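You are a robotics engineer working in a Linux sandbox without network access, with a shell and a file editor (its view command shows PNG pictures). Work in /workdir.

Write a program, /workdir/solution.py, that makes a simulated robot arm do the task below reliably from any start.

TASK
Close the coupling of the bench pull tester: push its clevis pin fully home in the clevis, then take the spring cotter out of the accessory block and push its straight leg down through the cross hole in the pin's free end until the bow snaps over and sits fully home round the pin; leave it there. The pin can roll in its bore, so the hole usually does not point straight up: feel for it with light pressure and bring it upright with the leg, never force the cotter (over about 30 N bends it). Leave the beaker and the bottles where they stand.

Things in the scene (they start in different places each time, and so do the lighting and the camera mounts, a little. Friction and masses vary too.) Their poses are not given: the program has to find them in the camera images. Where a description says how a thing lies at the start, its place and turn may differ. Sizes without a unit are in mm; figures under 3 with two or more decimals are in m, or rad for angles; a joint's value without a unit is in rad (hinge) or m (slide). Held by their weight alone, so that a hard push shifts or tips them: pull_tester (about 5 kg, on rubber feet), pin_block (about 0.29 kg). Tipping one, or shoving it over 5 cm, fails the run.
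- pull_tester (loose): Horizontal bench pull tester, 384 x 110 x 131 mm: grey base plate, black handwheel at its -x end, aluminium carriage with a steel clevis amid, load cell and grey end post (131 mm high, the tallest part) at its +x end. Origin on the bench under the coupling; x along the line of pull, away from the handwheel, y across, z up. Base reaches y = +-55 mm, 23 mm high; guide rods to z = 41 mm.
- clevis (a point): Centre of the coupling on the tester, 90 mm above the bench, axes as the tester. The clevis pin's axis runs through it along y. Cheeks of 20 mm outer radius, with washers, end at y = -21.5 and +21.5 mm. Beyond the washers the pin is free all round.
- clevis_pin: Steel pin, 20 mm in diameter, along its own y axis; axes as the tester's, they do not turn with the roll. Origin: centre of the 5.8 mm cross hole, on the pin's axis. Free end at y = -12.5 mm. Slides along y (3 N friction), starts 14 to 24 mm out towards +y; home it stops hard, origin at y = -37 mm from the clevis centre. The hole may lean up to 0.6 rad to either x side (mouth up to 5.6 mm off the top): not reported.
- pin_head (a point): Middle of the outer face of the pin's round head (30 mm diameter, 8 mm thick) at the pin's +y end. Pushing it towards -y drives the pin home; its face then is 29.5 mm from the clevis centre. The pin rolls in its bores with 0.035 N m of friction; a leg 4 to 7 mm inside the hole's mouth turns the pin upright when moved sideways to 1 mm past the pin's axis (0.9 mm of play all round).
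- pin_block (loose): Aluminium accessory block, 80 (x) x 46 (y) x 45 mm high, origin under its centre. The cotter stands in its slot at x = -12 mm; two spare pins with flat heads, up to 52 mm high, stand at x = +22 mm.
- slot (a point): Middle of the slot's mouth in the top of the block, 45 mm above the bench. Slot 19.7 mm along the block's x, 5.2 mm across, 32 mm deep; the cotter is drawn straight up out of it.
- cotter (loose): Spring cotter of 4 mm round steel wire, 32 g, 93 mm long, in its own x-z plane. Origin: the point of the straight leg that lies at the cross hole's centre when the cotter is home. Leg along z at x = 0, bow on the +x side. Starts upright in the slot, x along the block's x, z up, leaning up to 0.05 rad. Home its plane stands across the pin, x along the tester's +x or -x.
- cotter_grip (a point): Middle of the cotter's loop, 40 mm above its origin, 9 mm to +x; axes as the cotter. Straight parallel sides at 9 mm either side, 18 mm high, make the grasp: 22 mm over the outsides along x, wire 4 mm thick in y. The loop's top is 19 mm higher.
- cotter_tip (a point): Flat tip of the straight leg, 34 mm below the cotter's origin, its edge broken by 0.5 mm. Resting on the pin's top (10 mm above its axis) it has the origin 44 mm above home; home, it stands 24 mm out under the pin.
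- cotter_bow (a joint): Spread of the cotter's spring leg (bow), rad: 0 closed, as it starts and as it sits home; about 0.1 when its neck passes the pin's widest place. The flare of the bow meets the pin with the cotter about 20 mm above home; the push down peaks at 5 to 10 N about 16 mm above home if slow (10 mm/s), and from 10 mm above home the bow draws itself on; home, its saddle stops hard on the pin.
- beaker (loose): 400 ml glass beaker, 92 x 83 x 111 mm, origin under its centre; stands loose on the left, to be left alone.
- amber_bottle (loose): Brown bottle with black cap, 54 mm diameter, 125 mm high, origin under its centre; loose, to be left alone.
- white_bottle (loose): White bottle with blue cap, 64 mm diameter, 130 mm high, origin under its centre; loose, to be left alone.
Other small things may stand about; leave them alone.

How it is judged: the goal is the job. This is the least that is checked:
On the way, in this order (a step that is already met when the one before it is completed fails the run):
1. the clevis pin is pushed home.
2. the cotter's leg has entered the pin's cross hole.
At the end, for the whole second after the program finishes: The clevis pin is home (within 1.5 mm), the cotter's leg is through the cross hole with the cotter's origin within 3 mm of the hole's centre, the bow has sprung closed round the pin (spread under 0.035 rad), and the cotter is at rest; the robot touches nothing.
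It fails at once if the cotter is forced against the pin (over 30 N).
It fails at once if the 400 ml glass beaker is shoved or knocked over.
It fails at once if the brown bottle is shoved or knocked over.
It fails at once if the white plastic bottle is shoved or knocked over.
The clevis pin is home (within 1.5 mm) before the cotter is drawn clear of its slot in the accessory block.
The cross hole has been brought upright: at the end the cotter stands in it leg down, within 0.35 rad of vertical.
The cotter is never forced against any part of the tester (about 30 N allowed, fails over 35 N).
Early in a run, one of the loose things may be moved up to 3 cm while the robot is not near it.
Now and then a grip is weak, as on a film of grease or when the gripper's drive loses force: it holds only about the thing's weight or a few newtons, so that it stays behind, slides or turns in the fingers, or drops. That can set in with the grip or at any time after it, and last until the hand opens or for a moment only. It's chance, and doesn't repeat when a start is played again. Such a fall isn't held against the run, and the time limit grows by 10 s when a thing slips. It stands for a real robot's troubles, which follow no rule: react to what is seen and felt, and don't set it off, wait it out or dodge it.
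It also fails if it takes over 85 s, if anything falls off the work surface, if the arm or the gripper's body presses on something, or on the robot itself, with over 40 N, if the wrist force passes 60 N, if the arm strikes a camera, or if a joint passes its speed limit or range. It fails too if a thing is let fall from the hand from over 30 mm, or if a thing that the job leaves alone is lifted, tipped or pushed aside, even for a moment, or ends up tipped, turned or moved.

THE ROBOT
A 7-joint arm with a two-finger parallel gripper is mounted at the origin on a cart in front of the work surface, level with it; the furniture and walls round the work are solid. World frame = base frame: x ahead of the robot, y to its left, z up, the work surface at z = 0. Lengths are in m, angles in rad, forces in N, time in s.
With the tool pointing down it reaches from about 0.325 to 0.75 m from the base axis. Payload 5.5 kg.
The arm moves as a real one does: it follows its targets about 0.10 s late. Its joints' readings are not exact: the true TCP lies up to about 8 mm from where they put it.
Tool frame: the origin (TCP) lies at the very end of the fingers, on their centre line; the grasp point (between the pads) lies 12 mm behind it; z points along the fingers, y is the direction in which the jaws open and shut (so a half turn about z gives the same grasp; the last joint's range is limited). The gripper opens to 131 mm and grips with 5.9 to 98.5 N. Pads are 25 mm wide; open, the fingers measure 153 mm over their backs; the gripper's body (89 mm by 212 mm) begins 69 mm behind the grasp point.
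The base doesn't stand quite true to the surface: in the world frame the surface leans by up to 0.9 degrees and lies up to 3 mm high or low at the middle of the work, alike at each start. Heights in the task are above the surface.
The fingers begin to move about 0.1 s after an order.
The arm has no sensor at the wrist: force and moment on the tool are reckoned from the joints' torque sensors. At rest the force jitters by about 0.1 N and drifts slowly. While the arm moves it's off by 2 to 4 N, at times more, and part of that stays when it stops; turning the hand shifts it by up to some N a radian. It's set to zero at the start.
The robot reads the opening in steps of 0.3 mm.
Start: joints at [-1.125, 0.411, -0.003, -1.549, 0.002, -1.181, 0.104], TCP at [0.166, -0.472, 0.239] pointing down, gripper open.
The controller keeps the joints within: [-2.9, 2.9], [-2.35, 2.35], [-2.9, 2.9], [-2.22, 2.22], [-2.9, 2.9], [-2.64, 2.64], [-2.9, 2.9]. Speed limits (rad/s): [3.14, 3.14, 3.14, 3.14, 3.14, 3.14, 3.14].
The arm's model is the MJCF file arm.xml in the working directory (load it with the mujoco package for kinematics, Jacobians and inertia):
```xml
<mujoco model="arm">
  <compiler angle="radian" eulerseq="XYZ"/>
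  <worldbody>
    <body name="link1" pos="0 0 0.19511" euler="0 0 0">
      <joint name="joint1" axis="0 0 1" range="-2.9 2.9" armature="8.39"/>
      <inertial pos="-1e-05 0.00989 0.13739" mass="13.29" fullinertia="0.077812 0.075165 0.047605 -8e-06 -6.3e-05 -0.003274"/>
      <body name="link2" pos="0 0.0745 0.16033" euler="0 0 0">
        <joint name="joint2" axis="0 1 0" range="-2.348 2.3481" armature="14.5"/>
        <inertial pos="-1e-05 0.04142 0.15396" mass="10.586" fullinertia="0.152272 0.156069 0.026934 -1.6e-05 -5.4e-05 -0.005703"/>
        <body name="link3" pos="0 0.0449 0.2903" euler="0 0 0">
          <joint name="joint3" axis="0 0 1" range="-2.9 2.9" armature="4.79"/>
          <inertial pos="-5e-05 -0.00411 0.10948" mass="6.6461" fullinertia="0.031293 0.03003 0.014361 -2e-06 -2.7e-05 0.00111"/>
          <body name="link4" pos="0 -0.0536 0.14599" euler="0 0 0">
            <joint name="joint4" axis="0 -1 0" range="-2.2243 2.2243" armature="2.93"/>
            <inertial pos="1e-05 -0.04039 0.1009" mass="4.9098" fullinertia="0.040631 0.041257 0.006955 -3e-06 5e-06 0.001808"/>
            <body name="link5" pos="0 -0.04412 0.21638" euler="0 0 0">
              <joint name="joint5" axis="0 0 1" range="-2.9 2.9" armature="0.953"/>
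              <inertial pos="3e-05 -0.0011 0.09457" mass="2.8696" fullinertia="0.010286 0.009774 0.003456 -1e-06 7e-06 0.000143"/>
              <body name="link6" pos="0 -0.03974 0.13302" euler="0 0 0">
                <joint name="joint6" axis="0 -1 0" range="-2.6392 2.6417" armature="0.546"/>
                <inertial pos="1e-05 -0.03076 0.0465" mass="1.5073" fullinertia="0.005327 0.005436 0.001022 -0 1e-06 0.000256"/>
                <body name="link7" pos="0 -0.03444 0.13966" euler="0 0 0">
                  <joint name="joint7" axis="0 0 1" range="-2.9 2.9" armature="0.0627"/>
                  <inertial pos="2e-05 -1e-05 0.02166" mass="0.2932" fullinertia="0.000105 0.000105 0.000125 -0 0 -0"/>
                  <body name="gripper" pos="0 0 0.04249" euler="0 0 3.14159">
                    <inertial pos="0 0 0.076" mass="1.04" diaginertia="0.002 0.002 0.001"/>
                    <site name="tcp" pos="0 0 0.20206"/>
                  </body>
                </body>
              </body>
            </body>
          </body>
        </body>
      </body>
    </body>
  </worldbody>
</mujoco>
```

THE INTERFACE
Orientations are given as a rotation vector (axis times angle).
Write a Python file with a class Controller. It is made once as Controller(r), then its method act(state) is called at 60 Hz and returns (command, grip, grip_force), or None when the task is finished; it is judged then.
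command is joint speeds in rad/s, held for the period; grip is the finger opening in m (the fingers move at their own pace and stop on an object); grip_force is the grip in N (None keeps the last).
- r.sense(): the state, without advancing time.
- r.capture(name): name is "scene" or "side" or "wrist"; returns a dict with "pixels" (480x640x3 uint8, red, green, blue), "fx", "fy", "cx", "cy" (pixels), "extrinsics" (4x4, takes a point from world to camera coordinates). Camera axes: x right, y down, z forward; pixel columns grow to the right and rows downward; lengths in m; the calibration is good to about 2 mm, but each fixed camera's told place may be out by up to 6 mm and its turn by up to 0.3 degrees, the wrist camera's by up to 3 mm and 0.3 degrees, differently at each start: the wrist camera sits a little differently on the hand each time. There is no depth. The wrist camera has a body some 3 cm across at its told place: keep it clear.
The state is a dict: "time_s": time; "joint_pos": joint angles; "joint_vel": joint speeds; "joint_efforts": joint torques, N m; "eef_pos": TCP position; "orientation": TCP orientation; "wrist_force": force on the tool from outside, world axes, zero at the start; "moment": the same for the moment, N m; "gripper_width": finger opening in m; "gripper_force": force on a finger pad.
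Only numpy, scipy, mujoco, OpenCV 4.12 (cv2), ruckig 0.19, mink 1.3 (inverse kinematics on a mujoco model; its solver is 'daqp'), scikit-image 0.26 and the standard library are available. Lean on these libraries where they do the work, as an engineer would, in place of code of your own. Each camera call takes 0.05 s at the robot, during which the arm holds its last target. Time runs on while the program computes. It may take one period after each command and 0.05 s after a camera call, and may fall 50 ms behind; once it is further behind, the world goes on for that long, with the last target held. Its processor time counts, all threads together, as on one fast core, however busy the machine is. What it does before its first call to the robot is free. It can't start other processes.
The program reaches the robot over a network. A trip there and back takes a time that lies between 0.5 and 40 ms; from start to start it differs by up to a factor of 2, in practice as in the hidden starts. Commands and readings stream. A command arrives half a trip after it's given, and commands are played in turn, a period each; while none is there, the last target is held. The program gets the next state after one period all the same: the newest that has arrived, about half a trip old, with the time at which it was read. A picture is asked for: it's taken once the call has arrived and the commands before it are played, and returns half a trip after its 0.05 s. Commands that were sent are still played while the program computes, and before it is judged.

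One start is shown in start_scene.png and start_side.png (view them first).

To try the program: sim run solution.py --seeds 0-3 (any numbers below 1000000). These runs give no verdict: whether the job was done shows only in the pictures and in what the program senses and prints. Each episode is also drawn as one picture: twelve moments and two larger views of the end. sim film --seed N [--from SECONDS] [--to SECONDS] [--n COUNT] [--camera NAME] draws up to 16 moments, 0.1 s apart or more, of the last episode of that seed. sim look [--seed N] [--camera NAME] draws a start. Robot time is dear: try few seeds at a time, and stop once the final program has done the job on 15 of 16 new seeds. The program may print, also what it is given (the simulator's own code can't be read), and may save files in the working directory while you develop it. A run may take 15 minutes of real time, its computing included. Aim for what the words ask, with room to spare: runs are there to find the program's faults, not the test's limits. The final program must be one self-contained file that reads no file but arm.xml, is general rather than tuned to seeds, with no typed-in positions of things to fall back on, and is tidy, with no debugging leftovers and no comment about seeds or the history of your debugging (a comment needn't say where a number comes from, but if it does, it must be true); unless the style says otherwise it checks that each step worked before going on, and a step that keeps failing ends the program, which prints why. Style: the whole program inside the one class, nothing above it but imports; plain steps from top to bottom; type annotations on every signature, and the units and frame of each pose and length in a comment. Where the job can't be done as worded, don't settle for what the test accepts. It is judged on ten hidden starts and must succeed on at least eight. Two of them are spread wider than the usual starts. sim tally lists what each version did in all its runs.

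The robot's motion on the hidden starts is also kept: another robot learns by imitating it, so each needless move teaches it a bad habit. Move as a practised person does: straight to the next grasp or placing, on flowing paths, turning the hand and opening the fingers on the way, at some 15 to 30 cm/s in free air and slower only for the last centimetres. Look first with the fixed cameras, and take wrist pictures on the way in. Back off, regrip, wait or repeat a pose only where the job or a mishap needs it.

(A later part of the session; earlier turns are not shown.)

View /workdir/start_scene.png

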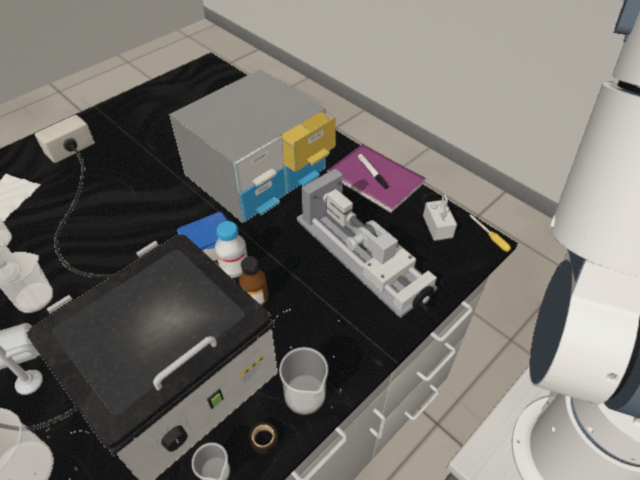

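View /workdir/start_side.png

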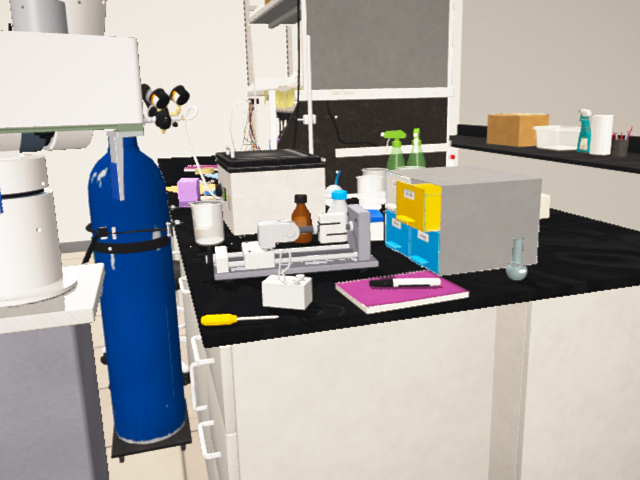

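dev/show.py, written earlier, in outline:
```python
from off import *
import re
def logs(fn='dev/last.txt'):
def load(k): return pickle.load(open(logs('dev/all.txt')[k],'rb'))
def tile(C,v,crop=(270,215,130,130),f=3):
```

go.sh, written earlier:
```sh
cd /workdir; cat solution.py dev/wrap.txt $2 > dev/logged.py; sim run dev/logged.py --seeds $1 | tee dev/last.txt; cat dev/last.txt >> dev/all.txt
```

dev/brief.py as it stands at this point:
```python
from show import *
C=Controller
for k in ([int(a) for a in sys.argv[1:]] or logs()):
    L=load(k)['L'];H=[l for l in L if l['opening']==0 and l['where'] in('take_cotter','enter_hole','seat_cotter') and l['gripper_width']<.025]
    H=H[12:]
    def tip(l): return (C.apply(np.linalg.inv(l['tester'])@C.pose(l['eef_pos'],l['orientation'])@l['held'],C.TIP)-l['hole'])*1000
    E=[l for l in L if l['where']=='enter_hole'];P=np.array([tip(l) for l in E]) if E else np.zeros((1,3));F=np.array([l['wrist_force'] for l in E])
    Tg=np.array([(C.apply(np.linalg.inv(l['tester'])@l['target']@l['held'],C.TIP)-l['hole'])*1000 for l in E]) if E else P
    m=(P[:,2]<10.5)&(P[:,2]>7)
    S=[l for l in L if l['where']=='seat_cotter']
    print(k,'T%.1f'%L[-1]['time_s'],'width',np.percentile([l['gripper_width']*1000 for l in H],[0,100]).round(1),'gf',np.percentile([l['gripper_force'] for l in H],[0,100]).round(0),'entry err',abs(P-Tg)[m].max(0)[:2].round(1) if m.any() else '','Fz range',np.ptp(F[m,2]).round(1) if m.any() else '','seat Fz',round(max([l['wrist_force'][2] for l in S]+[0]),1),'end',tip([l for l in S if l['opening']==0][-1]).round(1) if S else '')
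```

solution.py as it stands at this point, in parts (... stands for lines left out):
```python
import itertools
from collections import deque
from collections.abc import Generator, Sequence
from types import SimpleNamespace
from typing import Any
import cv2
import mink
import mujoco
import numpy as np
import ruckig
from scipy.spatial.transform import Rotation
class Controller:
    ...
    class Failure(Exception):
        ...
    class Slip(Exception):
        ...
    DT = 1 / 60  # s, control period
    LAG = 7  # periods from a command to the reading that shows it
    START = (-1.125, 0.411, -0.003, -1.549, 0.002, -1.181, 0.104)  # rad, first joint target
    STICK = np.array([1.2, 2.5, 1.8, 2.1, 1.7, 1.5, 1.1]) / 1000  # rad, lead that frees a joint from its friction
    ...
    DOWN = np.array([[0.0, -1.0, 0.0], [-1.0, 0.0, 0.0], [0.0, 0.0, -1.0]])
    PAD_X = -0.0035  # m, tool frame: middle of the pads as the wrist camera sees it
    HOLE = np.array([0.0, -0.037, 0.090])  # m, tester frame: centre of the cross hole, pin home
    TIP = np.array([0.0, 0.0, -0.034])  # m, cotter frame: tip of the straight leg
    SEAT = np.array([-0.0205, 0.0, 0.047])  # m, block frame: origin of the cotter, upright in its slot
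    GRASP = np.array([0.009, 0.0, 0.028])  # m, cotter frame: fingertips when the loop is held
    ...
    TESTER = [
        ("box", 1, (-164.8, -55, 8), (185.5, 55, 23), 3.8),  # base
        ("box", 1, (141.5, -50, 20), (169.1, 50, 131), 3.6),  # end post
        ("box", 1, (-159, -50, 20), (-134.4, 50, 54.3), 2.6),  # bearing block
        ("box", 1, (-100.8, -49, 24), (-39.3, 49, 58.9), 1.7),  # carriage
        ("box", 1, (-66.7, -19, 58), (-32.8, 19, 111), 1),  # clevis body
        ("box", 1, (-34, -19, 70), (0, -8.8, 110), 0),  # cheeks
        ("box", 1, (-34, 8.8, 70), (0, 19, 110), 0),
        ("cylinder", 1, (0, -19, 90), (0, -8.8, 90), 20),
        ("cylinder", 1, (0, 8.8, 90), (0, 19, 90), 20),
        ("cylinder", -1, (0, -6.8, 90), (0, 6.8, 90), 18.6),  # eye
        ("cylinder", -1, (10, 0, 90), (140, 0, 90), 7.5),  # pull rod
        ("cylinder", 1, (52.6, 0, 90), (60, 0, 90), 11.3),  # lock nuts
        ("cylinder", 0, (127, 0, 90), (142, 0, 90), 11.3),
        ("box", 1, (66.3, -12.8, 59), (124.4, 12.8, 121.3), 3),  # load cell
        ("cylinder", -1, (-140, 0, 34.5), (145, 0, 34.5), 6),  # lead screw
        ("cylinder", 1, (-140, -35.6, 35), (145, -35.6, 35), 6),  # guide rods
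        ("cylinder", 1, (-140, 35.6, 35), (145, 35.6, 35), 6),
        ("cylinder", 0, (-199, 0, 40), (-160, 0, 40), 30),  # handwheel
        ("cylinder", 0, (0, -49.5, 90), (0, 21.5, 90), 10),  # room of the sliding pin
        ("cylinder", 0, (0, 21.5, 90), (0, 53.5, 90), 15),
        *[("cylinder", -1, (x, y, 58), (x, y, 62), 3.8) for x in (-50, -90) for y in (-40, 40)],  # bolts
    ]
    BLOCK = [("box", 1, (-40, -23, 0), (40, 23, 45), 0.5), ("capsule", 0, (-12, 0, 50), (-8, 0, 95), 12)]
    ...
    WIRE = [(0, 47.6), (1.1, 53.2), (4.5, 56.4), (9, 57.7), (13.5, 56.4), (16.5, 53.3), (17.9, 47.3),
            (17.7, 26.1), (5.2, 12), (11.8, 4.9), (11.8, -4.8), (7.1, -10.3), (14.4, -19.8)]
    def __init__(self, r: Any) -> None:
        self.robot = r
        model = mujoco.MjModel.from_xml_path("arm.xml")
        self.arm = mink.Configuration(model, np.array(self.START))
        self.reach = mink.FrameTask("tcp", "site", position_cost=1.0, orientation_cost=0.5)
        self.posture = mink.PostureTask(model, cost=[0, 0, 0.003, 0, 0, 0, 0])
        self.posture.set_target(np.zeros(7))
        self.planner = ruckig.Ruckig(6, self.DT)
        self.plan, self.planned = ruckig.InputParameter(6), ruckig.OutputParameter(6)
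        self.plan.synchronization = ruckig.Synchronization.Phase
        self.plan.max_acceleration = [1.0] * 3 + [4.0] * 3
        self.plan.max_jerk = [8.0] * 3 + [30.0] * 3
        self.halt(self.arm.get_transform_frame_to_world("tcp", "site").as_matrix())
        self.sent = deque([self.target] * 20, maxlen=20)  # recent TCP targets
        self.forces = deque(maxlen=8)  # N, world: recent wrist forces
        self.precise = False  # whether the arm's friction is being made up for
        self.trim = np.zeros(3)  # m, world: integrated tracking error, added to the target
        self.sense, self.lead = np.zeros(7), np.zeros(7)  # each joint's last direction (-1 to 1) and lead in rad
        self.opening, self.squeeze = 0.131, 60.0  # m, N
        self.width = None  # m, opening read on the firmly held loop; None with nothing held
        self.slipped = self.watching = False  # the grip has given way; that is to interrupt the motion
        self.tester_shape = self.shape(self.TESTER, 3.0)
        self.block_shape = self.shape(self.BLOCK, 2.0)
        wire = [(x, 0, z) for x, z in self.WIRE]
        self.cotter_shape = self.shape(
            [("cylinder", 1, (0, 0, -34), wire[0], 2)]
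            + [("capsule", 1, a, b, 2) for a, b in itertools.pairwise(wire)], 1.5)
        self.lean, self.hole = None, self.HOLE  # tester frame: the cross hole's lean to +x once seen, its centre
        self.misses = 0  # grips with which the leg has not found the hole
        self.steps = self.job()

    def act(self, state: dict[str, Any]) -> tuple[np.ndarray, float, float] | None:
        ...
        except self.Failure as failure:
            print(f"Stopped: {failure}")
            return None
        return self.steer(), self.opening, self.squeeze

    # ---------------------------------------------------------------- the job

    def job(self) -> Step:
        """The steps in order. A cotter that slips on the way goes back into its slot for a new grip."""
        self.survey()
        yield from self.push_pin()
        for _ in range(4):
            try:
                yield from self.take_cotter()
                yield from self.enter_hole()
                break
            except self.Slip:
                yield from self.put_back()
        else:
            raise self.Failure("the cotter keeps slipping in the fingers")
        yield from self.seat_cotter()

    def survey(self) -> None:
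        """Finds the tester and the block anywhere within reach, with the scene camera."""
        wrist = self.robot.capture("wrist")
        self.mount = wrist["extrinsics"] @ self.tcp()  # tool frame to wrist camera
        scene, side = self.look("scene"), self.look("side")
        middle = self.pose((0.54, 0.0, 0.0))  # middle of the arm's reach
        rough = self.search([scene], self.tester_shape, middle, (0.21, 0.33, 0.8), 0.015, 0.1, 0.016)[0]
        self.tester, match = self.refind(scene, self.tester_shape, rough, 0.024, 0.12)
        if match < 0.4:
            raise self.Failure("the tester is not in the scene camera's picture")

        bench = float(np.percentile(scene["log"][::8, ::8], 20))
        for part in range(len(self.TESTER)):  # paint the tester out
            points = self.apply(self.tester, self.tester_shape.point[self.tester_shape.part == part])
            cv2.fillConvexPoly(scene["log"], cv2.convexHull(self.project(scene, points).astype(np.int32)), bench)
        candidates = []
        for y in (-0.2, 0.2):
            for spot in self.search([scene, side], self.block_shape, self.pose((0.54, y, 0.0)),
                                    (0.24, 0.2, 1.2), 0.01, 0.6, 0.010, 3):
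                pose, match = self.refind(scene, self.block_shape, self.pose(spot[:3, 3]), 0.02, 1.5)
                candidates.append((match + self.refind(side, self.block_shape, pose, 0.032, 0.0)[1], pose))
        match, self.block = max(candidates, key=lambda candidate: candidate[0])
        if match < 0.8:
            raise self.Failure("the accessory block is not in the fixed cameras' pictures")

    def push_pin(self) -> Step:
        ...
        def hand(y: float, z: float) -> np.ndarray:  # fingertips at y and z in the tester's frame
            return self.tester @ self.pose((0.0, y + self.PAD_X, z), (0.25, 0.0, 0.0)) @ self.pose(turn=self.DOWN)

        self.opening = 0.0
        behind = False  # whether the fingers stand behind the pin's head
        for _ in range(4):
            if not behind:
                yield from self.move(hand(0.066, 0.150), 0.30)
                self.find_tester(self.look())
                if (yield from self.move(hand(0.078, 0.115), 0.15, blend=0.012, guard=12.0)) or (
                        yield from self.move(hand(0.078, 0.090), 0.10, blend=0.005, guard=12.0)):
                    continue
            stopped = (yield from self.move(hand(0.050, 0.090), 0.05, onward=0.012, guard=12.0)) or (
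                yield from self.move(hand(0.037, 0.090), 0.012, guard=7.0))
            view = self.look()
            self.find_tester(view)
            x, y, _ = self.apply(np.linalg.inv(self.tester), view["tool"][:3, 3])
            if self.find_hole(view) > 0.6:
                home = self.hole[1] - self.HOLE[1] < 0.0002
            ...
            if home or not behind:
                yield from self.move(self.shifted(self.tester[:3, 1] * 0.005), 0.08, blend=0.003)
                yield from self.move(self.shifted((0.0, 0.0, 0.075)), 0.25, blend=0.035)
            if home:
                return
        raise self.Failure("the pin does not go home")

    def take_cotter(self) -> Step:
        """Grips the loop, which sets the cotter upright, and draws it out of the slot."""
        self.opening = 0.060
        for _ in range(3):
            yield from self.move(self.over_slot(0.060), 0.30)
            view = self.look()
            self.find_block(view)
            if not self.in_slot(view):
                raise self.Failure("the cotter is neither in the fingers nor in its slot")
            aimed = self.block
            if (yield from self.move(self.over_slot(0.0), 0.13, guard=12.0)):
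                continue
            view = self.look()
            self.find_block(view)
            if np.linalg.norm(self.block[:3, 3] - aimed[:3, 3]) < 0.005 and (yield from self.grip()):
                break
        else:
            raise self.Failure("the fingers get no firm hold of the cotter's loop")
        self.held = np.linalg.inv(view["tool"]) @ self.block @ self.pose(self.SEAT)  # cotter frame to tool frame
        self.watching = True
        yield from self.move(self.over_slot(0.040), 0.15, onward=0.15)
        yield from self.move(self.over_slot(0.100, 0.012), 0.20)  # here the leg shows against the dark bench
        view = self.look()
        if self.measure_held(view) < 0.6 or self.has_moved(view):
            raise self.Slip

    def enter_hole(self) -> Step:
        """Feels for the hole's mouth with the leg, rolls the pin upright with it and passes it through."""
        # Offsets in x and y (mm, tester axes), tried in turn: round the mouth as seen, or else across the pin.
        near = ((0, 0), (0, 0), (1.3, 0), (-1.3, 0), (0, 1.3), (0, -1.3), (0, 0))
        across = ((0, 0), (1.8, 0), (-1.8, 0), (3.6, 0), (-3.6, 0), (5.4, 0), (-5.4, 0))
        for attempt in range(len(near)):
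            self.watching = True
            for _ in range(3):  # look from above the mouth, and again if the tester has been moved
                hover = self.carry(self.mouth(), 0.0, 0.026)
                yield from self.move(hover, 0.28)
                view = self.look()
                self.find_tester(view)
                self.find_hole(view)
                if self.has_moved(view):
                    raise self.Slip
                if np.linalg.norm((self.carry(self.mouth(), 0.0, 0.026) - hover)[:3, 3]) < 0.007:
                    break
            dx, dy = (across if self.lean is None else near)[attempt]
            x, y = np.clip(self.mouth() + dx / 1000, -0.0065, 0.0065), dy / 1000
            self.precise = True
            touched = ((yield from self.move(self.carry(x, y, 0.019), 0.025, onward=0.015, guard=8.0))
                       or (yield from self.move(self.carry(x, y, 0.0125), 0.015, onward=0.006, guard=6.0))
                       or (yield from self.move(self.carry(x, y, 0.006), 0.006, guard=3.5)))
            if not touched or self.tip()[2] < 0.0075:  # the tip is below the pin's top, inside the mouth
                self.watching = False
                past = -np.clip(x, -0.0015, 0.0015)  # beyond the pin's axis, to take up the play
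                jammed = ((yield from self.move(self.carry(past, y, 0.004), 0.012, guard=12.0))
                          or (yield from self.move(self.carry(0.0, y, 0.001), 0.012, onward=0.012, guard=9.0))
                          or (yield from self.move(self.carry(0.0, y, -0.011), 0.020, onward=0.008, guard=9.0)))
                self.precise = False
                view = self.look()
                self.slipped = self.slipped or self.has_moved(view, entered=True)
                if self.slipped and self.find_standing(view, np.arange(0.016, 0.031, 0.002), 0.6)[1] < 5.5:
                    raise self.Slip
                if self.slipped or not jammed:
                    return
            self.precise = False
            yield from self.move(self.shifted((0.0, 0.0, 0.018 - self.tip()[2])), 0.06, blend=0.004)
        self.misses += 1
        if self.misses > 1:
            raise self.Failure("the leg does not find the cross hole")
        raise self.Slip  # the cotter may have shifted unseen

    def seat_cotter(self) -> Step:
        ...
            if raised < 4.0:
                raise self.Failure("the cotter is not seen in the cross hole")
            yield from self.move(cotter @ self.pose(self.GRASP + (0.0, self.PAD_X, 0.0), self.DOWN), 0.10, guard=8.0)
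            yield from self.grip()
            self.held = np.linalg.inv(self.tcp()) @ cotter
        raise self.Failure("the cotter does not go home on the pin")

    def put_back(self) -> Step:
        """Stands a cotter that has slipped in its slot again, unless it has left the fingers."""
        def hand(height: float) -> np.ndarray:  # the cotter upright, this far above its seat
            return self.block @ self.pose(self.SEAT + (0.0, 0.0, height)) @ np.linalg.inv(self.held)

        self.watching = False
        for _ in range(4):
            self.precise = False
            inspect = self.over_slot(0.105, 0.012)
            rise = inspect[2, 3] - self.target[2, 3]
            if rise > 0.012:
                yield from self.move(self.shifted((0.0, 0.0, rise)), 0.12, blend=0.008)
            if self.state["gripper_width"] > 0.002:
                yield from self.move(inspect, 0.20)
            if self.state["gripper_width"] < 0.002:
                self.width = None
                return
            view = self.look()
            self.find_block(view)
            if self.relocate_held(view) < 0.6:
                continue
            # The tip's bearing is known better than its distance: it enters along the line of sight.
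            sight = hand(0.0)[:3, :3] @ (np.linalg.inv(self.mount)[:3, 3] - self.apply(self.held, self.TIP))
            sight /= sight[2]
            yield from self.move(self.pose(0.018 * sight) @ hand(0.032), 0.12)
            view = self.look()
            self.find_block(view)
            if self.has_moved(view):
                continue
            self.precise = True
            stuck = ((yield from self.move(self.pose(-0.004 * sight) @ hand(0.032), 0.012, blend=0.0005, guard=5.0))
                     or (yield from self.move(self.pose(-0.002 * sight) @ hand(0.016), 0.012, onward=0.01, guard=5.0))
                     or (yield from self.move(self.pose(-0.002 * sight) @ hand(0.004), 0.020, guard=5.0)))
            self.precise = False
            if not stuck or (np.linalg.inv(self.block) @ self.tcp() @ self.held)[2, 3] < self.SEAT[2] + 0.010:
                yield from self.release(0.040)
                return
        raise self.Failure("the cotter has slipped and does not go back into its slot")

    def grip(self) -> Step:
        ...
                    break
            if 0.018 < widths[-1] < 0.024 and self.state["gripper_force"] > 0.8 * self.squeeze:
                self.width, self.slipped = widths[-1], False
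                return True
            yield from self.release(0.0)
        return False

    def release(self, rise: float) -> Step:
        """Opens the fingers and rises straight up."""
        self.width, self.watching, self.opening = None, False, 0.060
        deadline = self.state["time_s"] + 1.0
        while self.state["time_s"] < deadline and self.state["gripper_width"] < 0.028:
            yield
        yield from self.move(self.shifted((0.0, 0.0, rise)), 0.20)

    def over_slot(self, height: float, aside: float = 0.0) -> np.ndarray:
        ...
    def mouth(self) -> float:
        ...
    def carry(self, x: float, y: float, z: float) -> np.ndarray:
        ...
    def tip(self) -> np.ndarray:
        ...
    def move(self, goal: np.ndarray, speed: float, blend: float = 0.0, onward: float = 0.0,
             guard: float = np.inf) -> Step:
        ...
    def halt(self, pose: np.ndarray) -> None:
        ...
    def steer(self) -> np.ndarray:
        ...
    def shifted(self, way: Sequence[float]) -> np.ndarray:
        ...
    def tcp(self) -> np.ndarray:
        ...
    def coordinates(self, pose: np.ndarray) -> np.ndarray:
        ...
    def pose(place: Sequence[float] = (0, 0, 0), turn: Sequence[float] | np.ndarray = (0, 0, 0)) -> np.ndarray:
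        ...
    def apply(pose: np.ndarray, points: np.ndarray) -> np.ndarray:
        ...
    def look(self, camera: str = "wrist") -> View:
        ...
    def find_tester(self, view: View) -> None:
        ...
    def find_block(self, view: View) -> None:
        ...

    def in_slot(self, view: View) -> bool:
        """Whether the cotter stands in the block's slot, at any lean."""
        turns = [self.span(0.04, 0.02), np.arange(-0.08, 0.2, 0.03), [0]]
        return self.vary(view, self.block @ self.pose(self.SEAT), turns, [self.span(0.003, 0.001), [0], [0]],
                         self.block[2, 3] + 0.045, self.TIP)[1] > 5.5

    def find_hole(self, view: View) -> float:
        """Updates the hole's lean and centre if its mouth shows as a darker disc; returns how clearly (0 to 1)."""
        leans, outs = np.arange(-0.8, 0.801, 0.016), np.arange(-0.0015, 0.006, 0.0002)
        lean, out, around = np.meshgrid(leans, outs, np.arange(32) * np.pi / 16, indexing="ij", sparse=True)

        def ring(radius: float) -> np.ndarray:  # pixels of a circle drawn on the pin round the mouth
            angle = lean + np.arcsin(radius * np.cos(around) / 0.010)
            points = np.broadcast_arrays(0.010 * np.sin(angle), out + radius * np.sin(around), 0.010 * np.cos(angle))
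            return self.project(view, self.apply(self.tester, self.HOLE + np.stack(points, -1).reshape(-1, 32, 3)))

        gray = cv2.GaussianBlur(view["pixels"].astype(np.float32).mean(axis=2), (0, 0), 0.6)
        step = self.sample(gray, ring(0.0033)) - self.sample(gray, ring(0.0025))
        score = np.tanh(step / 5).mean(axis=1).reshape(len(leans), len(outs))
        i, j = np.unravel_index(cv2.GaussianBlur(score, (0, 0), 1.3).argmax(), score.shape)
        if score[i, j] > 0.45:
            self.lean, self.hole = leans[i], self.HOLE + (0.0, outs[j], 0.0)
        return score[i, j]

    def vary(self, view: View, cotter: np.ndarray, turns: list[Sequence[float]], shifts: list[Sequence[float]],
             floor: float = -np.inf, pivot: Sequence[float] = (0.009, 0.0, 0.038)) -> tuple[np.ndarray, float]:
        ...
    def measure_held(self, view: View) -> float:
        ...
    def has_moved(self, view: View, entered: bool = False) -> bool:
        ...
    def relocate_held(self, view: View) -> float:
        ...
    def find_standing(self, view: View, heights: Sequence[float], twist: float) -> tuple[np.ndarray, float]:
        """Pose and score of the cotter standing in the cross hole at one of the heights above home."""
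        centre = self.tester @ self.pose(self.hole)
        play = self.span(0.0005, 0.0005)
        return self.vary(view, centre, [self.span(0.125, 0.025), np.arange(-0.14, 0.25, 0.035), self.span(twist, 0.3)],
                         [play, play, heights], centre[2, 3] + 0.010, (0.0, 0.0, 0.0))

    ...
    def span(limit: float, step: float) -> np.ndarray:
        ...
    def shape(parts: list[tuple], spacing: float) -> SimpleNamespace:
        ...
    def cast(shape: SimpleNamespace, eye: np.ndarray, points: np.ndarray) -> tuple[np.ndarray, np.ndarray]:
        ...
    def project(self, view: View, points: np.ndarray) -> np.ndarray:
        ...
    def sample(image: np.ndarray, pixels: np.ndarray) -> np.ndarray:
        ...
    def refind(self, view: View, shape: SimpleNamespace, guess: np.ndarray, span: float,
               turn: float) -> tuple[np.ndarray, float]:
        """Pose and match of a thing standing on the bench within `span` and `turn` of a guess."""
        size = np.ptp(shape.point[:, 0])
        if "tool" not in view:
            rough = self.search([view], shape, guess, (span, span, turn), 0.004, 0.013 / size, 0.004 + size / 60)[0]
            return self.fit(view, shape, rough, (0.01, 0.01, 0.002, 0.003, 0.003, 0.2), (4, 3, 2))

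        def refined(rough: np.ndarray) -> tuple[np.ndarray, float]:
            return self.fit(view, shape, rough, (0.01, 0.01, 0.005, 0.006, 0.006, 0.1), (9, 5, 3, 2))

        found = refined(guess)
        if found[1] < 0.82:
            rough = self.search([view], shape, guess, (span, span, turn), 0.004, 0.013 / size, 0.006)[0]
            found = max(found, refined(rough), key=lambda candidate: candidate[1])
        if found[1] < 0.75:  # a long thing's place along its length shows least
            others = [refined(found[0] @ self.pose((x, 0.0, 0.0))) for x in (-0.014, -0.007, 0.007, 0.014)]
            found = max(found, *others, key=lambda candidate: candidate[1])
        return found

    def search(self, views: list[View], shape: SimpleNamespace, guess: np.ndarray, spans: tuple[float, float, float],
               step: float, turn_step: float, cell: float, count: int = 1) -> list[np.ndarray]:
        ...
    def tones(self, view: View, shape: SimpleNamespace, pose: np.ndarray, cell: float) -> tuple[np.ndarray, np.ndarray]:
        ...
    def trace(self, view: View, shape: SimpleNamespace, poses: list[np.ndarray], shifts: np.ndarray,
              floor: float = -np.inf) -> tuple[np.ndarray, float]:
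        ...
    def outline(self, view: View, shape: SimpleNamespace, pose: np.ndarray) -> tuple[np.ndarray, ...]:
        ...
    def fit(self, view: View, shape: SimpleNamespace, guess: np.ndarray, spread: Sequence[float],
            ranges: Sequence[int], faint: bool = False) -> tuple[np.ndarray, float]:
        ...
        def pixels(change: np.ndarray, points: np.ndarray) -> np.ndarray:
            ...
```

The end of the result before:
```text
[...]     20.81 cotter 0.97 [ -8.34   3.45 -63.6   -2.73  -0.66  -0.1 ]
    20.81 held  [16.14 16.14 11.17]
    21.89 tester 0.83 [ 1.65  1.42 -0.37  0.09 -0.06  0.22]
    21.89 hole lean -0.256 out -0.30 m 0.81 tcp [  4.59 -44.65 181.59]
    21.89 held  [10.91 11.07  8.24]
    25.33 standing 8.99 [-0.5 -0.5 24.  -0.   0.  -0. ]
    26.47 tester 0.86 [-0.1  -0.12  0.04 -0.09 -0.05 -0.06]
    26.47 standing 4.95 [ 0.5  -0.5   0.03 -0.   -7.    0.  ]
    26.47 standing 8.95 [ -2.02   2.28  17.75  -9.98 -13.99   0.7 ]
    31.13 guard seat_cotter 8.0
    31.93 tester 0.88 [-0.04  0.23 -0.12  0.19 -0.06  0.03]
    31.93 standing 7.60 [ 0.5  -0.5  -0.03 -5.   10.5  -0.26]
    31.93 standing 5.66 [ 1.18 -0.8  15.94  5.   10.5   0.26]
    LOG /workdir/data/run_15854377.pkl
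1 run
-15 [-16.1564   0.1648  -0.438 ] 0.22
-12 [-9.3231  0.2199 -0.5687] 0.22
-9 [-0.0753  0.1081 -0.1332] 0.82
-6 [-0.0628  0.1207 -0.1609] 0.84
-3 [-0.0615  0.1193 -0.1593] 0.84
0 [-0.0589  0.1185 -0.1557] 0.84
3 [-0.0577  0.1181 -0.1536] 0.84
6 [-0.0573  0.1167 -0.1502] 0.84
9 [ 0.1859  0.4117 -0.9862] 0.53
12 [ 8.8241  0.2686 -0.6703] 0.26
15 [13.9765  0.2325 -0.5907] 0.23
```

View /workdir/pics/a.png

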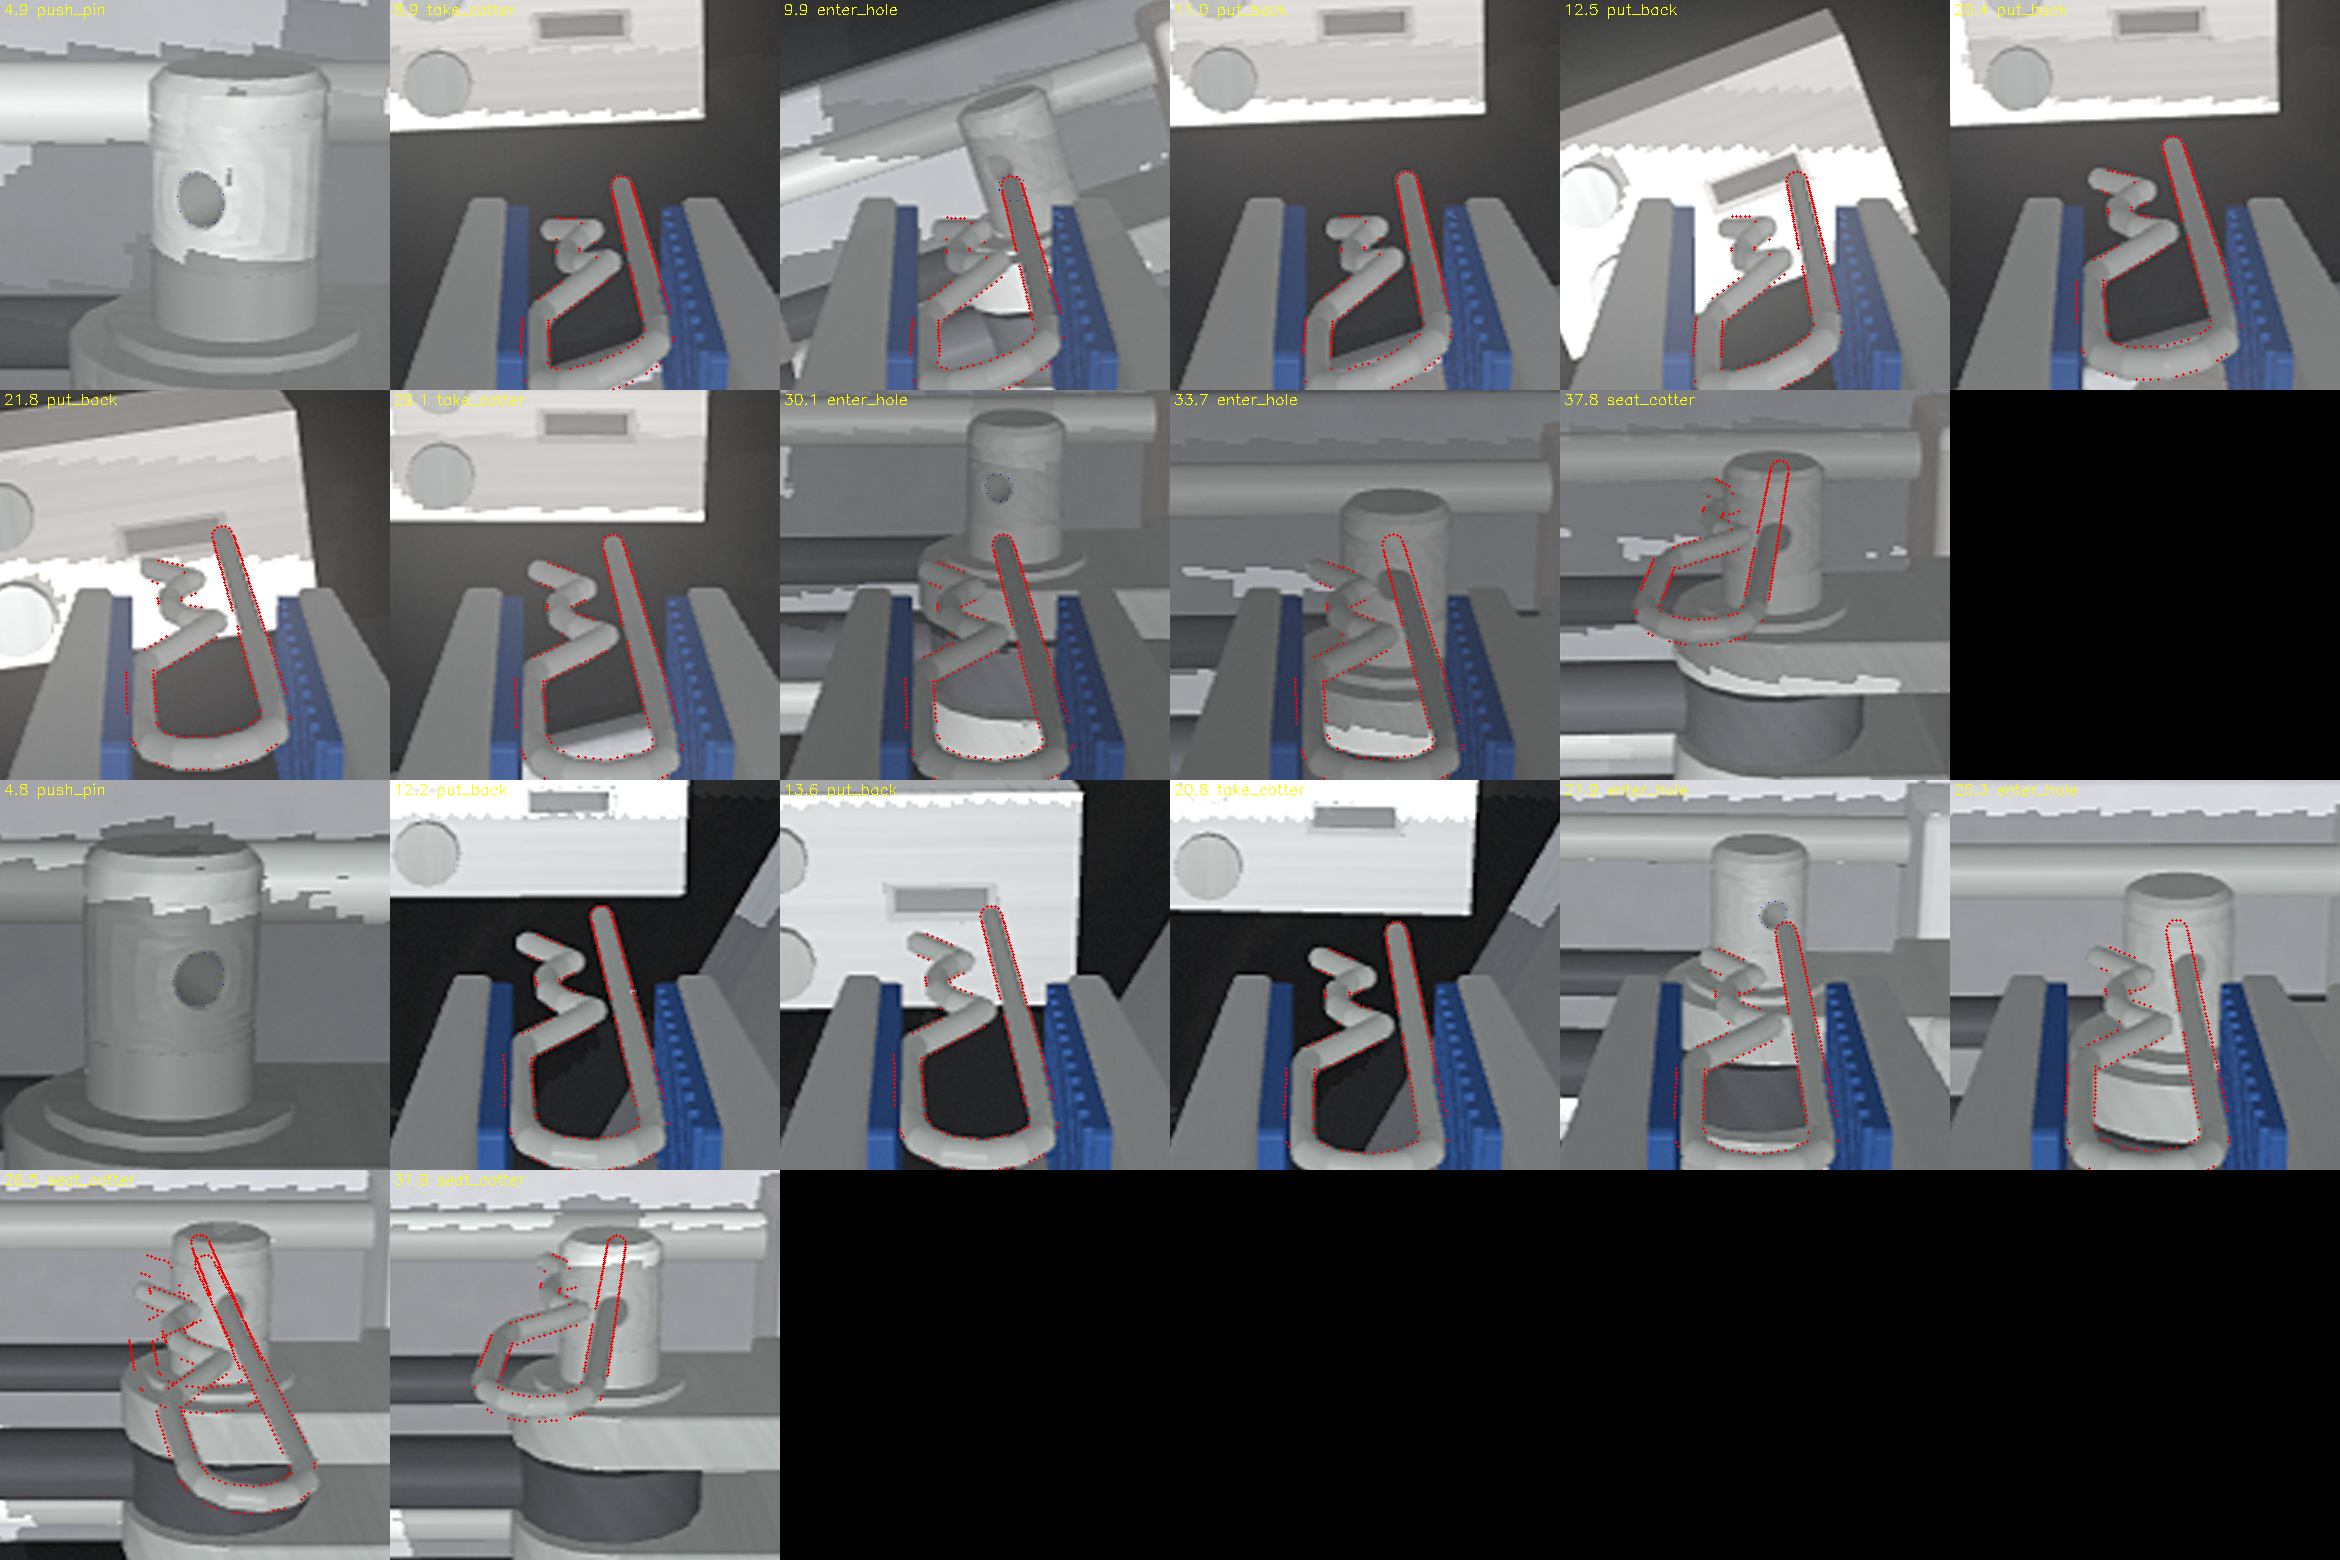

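```bash
cd /workdir/dev; python - <<'E'
from show import *
for k,a,b in ((9,18.85,19.5),(12,10.75,11.4),(12,19.7,20.1)):
    print([(round(l['time_s'],2),round(l['gripper_width']*1000,1),round(l['gripper_force'],1)) for l in load(k)['L'] if a<l['time_s']<b])
C=Controller(None);d=pickle.load(open('data/run_14511364.pkl','rb'));C.mount=d['mount'];v0=[v for v in d['V'] if 'tool' in v][0]
C.robot=Fake({'wrist':v0});C.state=v0['state'];v=C.look();T=v0['fits'][0][1];rng=np.random.default_rng(0)
for a in np.arange(0,6.28,.1):
    G=T@C.pose((.038*np.cos(a),.038*np.sin(a),0),(0,0,rng.uniform(-.08,.08)));P,m=C.refind(v,C.tester_shape,G,.044,.12)
    if m<.75 or np.linalg.norm((P-T)[:3,3])>.001: print(round(a,1),(np.linalg.inv(T)@P)[:3,3]*1000,m)
E
```

```text
[(18.87, 56.2, 0.0), (18.88, 53.6, 0.0), (18.9, 50.4, 0.0), (18.92, 47.2, 0.0), (18.93, 43.8, 0.0), (18.95, 40.0, 0.0), (18.97, 36.3, 0.0), (18.98, 32.5, 0.0), (19.0, 28.8, 0.0), (19.02, 25.1, 0.2), (19.03, 21.3, 25.3), (19.05, 20.4, 59.8), (19.07, 20.4, 59.7), (19.08, 20.4, 59.7), (19.1, 20.4, 59.7), (19.12, 20.4, 59.7), (19.13, 20.4, 59.7), (19.15, 20.4, 59.7), (19.17, 20.4, 59.7), (19.18, 20.4, 59.7), (19.2, 20.4, 59.7), (19.22, 20.4, 59.7), (19.23, 20.4, 60.1), (19.25, 20.7, 33.7), (19.27, 21.0, 18.9), (19.28, 21.3, 10.5), (19.3, 21.6, 5.9), (19.32, 21.6, 4.1), (19.33, 21.9, 3.5), (19.35, 20.4, 60.5), (19.37, 20.4, 59.8), (19.38, 20.4, 59.8), (19.4, 20.4, 59.7), (19.42, 20.4, 59.7), (19.43, 20.4, 59.7), (19.45, 20.4, 59.7), (19.47, 20.4, 59.7), (19.48, 20.4, 59.8)]
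[(10.77, 50.4, 0.0), (10.78, 47.2, 0.0), (10.8, 43.8, 0.0), (10.82, 40.0, 0.0), (10.83, 36.3, 0.0), (10.85, 32.5, 0.0), (10.87, 28.8, 0.0), (10.88, 25.1, 0.0), (10.9, 21.3, 17.8), (10.92, 20.4, 60.1), (10.93, 20.4, 60.0), (10.95, 20.4, 60.0), (10.97, 20.4, 60.0), (10.98, 20.4, 60.0), (11.0, 20.4, 60.0), (11.02, 20.4, 60.0), (11.03, 20.4, 60.0), (11.05, 20.4, 60.0), (11.07, 20.4, 60.0), (11.08, 20.4, 60.0), (11.1, 20.7, 33.6), (11.12, 21.0, 18.9), (11.13, 21.3, 10.5), (11.15, 21.6, 5.9), (11.17, 21.6, 3.2), (11.18, 21.9, 1.9), (11.2, 22.2, 1.4), (11.22, 20.7, 60.6), (11.23, 20.4, 59.8), (11.25, 20.4, 59.8), (11.27, 20.4, 59.8), (11.28, 20.4, 59.8), (11.3, 20.4, 59.8), (11.32, 20.4, 59.8), (11.33, 20.4, 59.8), (11.35, 20.4, 59.8), (11.37, 20.4, 59.8), (11.38, 20.4, 59.8)]
[(19.71, 50.4, 0.0), (19.73, 47.2, 0.0), (19.74, 43.8, 0.0), (19.76, 40.0, 0.0), (19.77, 36.3, 0.0), (19.79, 32.5, 0.0), (19.81, 28.8, 0.0), (19.82, 25.1, 0.0), (19.84, 21.3, 16.4), (19.86, 20.4, 60.1), (19.88, 20.4, 60.0), (19.89, 20.4, 60.0), (19.91, 20.4, 60.0), (19.93, 20.4, 60.0), (19.94, 20.4, 60.0), (19.96, 20.4, 60.0), (19.98, 20.4, 60.0), (19.99, 20.4, 60.0), (20.01, 20.4, 60.0), (20.02, 20.4, 60.0), (20.04, 20.4, 60.0), (20.06, 20.4, 60.0), (20.07, 20.4, 60.0), (20.09, 20.4, 60.0)]
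2.1 [-2.5045  1.8005 -4.657 ] 0.3320043855277584
```

```bash
cd /workdir; python - <<'E'
s=open('solution.py').read()
def between(a,b,new):
    global s
    i=s.index(a);j=s.index(b,i);s=s[:i]+new+s[j:]
def rep(a,b):
    global s
    assert a in s,a
    s=s.replace(a,b)
between("    def job(self)","    def survey(",'''    def job(self) -> Step:
        """The steps in order."""
        self.survey()
        yield from self.push_pin()
        for _ in range(5):
            try:
                if self.width is None:
                    yield from self.reach_cotter()
                    yield from self.draw_cotter()
                yield from self.enter_hole()
                break
            except self.Slip:
                yield from self.recover()
        else:
            raise self.Failure("the cotter keeps slipping in the fingers")
        yield from self.seat_cotter()

''')
between("    def take_cotter(","    def enter_hole(",'''    def reach_cotter(self) -> Step:
        """Brings the open fingers down round the cotter's loop."""
        self.opening = 0.060
        for _ in range(3):
            yield from self.move(self.over_slot(0.060), 0.30)
            view = self.look()
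            self.find_block(view)
            if not self.in_slot(view):
                raise self.Failure("the cotter is neither in the fingers nor in its slot")
            aimed = self.block
            if (yield from self.move(self.over_slot(0.0), 0.13, guard=12.0)):
                continue
            view = self.look()
            self.find_block(view)
            if np.linalg.norm(self.block[:3, 3] - aimed[:3, 3]) < 0.005:
                self.held = np.linalg.inv(view["tool"]) @ self.block @ self.pose(self.SEAT)
                return
        raise self.Failure("the fingers do not get down round the cotter's loop")

    def draw_cotter(self) -> Step:
        """Grips the loop, which sets the cotter upright, draws it out and measures how it is held."""
        grasp = self.target
        for _ in range(3):
            yield from self.grip()
            self.watching = True
            try:
                yield from self.move(self.over_slot(0.040), 0.15, onward=0.15)
                break
            except self.Slip:
                if self.target[2, 3] - grasp[2, 3] > 0.022:
                    raise
                self.watching = False  # the leg is still in the slot: set it down and grip anew
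                self.halt(self.target)
                yield from self.move(grasp, 0.08, guard=8.0)
                yield from self.release(0.0)
        else:
            raise self.Failure("the cotter stays behind in its slot")
        yield from self.move(self.over_slot(0.100, 0.012), 0.20)  # here the leg shows against the dark bench
        view = self.look()
        if self.measure_held(view) < 0.6 or self.has_moved(view):
            raise self.Slip

''')
between("    def put_back(","    def release(",'''    def recover(self) -> Step:
        """Inspects a cotter that has slipped, above the block; unless it is still well held, puts it back."""
        self.watching = False
        for _ in range(4):
            self.precise = False
            inspect = self.over_slot(0.105, 0.012)
            rise = inspect[2, 3] - self.target[2, 3]
            if rise > 0.012:
                yield from self.move(self.shifted((0.0, 0.0, rise)), 0.12, blend=0.008)
            if self.state["gripper_width"] > 0.002:
                yield from self.move(inspect, 0.20)
            if self.state["gripper_width"] < 0.002:  # the fingers are empty
                self.width = None
                return
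            view = self.look()
            self.find_block(view)
            self.width, self.slipped = self.state["gripper_width"], False
            if self.relocate_held(view) < 0.6:
                continue
            yield
            askew = Rotation.from_matrix(self.DOWN.T @ self.held[:3, :3]).magnitude()
            slid = abs(self.apply(self.held, self.GRASP)[2])
            if not self.slipped and not self.misses and askew < 0.12 and slid < 0.006:
                return
            if (yield from self.put_back()):
                return
        raise self.Failure("the cotter has slipped and does not go back into its slot")

    def put_back(self) -> Step:
        """Stands the held cotter in its slot and lets go; returns False if it does not go in."""
        def hand(height: float, slant: float) -> np.ndarray:
            """The cotter upright, `height` above its seat and a further `slant` up the camera's line of sight."""
            upright = self.block @ self.pose(self.SEAT + (0.0, 0.0, height)) @ np.linalg.inv(self.held)
            sight = upright[:3, :3] @ (np.linalg.inv(self.mount)[:3, 3] - self.apply(self.held, self.TIP))
            return self.pose(slant * sight / sight[2]) @ upright

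        # The tip's bearing is known better than its distance, so it enters along the line of sight.
        yield from self.move(hand(0.032, 0.016), 0.12)
        view = self.look()
        self.find_block(view)
        if self.has_moved(view) and self.relocate_held(view) < 0.6:
            return False
        self.precise = True
        stuck = ((yield from self.move(hand(0.032, -0.004), 0.014, blend=0.0005, guard=5.0))
                 or (yield from self.move(hand(0.016, -0.002), 0.016, onward=0.015, guard=5.0))
                 or (yield from self.move(hand(0.005, -0.002), 0.020, guard=5.0)))
        self.precise = False
        if stuck and (np.linalg.inv(self.block) @ self.tcp() @ self.held)[2, 3] > self.SEAT[2] + 0.010:
            return False
        yield from self.release(0.030)
        return True

    def grip(self) -> Step:
        """Shuts the fingers on the loop and checks its width and the pads' force; grips anew if they are off."""
        for _ in range(3):
            self.opening = 0.0
            deadline = self.state["time_s"] + 0.7
            widths, firm = deque([1.0], maxlen=3), False
            while not firm and self.state["time_s"] < deadline:
                yield
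                widths.append(self.state["gripper_width"])
                firm = np.ptp(widths) < 0.0004 and self.state["gripper_force"] > 0.8 * self.squeeze
            if firm and 0.018 < widths[-1] < 0.024:
                self.width, self.slipped = widths[-1], False
                return
            yield from self.release(0.0)
        raise self.Failure("the fingers get no firm hold of the cotter's loop")

''')
rep("self.carry(self.mouth(), 0.0, 0.026)","self.carry(self.mouth(), 0.0015, 0.026)")
rep("self.find_hole(view) > 0.6","self.find_hole(view, 0.006) > 0.6")
rep("                self.find_hole(view)\n","                self.find_hole(view, 0.0006)\n")
rep('''def find_hole(self, view: View) -> float:
        """Updates the hole's lean and centre if its mouth shows as a darker disc; returns how clearly (0 to 1)."""
        leans, outs = np.arange(-0.8, 0.801, 0.016), np.arange(-0.0015, 0.006, 0.0002)''','''def find_hole(self, view: View, slide: float) -> float:
        """Updates the hole's lean and centre if its mouth shows as a darker disc; returns how clearly (0 to 1).

        The pin may stand out of home by up to `slide`.
        """
        leans, outs = self.span(0.8, 0.016), np.arange(-0.0013, slide, 0.0002)''')
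rep("np.arange(-0.14, 0.25, 0.035)","self.span(0.28, 0.035)")
between("        if found[1] < 0.82:","        return found\n",'''        if found[1] < 0.8:
            rough = self.search([view], shape, guess, (span, span, turn), 0.004, 0.013 / size, 0.006)[0]
            for x in (0.0, -0.008, 0.008, -0.016, 0.016):  # a long thing's place along its length shows least
                found = max(found, refined(rough @ self.pose((x, 0.0, 0.0))), key=lambda candidate: candidate[1])
                if found[1] > 0.72:
                    break
''')
rep("        self.misses = 0 ","        self.held = np.eye(4)  # cotter frame to tool frame\n        self.misses = 0 ")
open('solution.py','w').write(s)
w=open('dev/wrap.txt').read()
w=w.replace("def find_hole(s,v):\n        r=super().find_hole(v)","def find_hole(s,v,a):\n        r=super().find_hole(v,a)").replace("put_back","recover")
w+='''    def grip(s):
        s.say('grip'); yield from super().grip()
'''
open('dev/wrap.txt','w').write(w)
E
sed -i "s/in('take_cotter','enter_hole'/in('draw_cotter','enter_hole'/" dev/brief.py
bash dev/go.sh 13-18 | grep -v -E "block 1.00|block 0.9|tester 0.[89]|picture|peaks|printed|LOG"; grep -o "wrist_N.*" dev/last.txt; cd dev; python brief.py
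```

```text
seed 13: ran (29.31 s, 0.97 s of it while the program computed)
    4.89 guard push_pin 7.0
    4.89 hole lean 0.528 out -0.30 m 0.59 tcp [-0.84 42.28 90.29]
    7.56 grip
    8.88 cotter 0.97 [ -8.82   4.3  -62.25   1.48  -2.54  -0.38]
    8.88 held  [16.04 16.04 10.07]
    10.03 SLIP 26.116044988157228 0.021024
    11.28 block 0.88 [-4.72  2.29  0.32  0.07 -0.03 -0.34]
    11.28 relocated 0.97 [-11.18   4.2  -62.31   1.55   0.58   0.14]
    12.48 held  [14.93 14.93  8.93]
    17.53 grip
    18.86 cotter 0.99 [ -7.9    4.15 -62.68  -0.77  -3.8    0.3 ]
    18.86 held  [16.9  16.9  10.23]
    20.04 hole lean 0.496 out -0.10 m 0.57 tcp [ 13.33 -41.14 179.99]
    20.04 held  [11.28 11.28  6.56]
    23.68 held  [9.21 9.21 4.49]
    26.94 guard seat_cotter 8.0
    27.73 standing 8.53 [-0.   -0.5   0.04 -7.49 13.99 -0.52]
    27.73 standing 5.88 [ 2.17 -0.29 15.86  5.   10.5   0.26]
seed 14: ran (18.95 s, 0.54 s of it while the program computed)
    5.27 guard push_pin 7.0
    5.27 hole lean 0.080 out -0.30 m 1.00 tcp [-0.45 40.97 89.98]
    7.78 grip
    9.11 cotter 0.98 [ -7.66   3.85 -62.17   0.95  -2.84   0.25]
    9.11 held  [16.22 16.21 10.73]
    10.12 hole lean 0.064 out -0.30 m 0.99 tcp [  8.6  -38.42 180.67]
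    10.12 held  [ 9.96 10.04  7.22]
    13.39 held  [10.17  9.68  6.14]
    16.62 guard seat_cotter 8.0
    17.40 standing 7.34 [ 0.   -0.5   0.02 -4.99 14.   -0.35]
    17.40 standing 5.78 [ 2.17 -0.79 15.84  5.   10.5   0.26]
seed 15: ran (21.38 s, 0.76 s of it while the program computed)
    5.42 guard push_pin 7.0
    5.42 tester 0.78 [-0.25 -0.92  0.22  0.4   0.21  0.06]
    5.42 hole lean -0.368 out -0.30 m 1.00 tcp [ 0.12 42.6  89.75]
    7.92 block 0.88 [10.7  -3.99  2.16  0.08 -0.11  2.15]
    8.70 grip
    10.01 cotter 0.94 [ -6.88   3.36 -63.84   1.56   0.69  -0.25]
    10.01 held  [15.73 15.73  9.44]
    11.75 hole lean -0.400 out -0.30 m 0.96 tcp [-15.82 -59.41 181.39]
    11.75 held  [11.09 11.09  6.22]
    12.36 hole lean -0.368 out -0.50 m 0.89 tcp [  2.69 -40.05 178.79]
    12.36 held  [10.88 10.88  7.21]
    15.96 held  [10.51 10.21  6.88]
    19.03 guard seat_cotter 8.0
    19.82 standing 8.49 [ 0.5  -0.   -0.05 -7.49 10.5  -0.39]
    19.82 standing 5.63 [ 1.18 -0.9  15.95  2.5  10.5   0.13]
seed 16: ran (19.81 s, 0.51 s of it while the program computed)
    5.28 guard push_pin 7.0
    5.28 hole lean -0.464 out -0.30 m 0.99 tcp [-0.9  40.69 89.88]
    8.03 grip
    9.36 cotter 0.96 [ -7.07   4.51 -63.46   1.31  -2.19   0.12]
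    9.36 held  [14.44 14.44  8.8 ]
    10.71 hole lean -0.496 out -0.30 m 0.79 tcp [  2.03 -40.05 180.13]
    10.71 held  [11.37 11.37  6.85]
    14.36 held  [10.73 10.7   6.42]
    17.48 guard seat_cotter 8.0
    18.26 standing 7.57 [-0.5   0.    0.07 -2.5  14.   -0.17]
    18.26 standing 5.62 [ 1.68 -1.29 15.87  5.   10.5   0.26]
seed 17: ran (19.32 s, 0.48 s of it while the program computed)
    4.84 guard push_pin 7.0
    4.84 hole lean -0.080 out -0.30 m 1.00 tcp [-0.85 44.02 90.03]
    7.51 grip
    8.84 cotter 0.97 [ -7.4    4.47 -62.05   1.46  -1.78  -0.6 ]
    8.84 held  [16.26 16.24 10.36]
    9.99 hole lean -0.128 out -0.10 m 1.00 tcp [  4.53 -22.53 180.26]
    9.99 held  [14.23 14.23  7.99]
    10.54 hole lean -0.112 out -0.30 m 1.00 tcp [  6.35 -40.09 177.66]
    10.54 held  [11.11 11.11  7.51]
    13.81 held  [11.03 11.03  6.36]
    17.00 guard seat_cotter 8.0
    17.78 standing 9.53 [-0.5   0.01  0.07 -9.98 13.99 -0.7 ]
    17.78 standing 6.72 [ 1.39 -0.45 17.95  2.5  10.5   0.13]
seed 18: ran (20.17 s, 0.42 s of it while the program computed)
    5.67 guard push_pin 7.0
    5.67 hole lean 0.096 out -0.30 m 0.97 tcp [ 0.29 40.6  90.05]
    8.56 grip
    9.88 cotter 0.97 [ -7.     5.3  -63.19   1.14  -3.46   0.11]
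    9.88 held  [16.46 16.4  10.61]
    11.27 hole lean 0.064 out -0.30 m 0.98 tcp [  7.4  -41.41 179.2 ]
    11.27 held  [11.52 11.52  7.58]
    14.53 held  [9.56 9.56 5.6 ]
    17.83 guard seat_cotter 8.0
    18.62 standing 9.36 [ 0.   -0.   -0.   -7.49 13.99 -0.52]
    18.62 standing 6.56 [ 1.74 -0.1  15.92 -2.5  14.   -0.17]
6 run
wrist_N': 12.44, 'joint_speed': 0.43}
wrist_N': 12.75, 'joint_speed': 0.37}
wrist_N': 12.14, 'joint_speed': 0.43}
wrist_N': 13.76, 'joint_speed': 0.36}
wrist_N': 13.99, 'joint_speed': 0.23}
wrist_N': 12.2, 'joint_speed': 0.25}
13 T27.7 width [20.4 20.7] gf [31. 60.] entry err [0.1 0.6] Fz range 1.2 seat Fz 10.6 end [  1.2   0.2 -34.9]
14 T17.4 width [20.4 20.4] gf [60. 60.] entry err [0.  0.4] Fz range 2.6 seat Fz 9.8 end [  0.9  -0.2 -34.6]
15 T19.8 width [20.4 20.4] gf [60. 60.] entry err [0.1 0.4] Fz range 1.6 seat Fz 15.5 end [  0.7  -0.2 -33.9]
16 T18.3 width [20.4 20.4] gf [60. 60.] entry err [0.1 1.1] Fz range 1.7 seat Fz 14.5 end [  0.1   0.2 -34.3]
17 T17.8 width [20.4 20.4] gf [60. 60.] entry err [0.  0.6] Fz range 1.9 seat Fz 14.9 end [  1.    0.2 -34.6]
18 T18.6 width [20.4 20.4] gf [60. 60.] entry err [0.2 0.8] Fz range 2.9 seat Fz 13.6 end [  1.    0.1 -35.1]
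```

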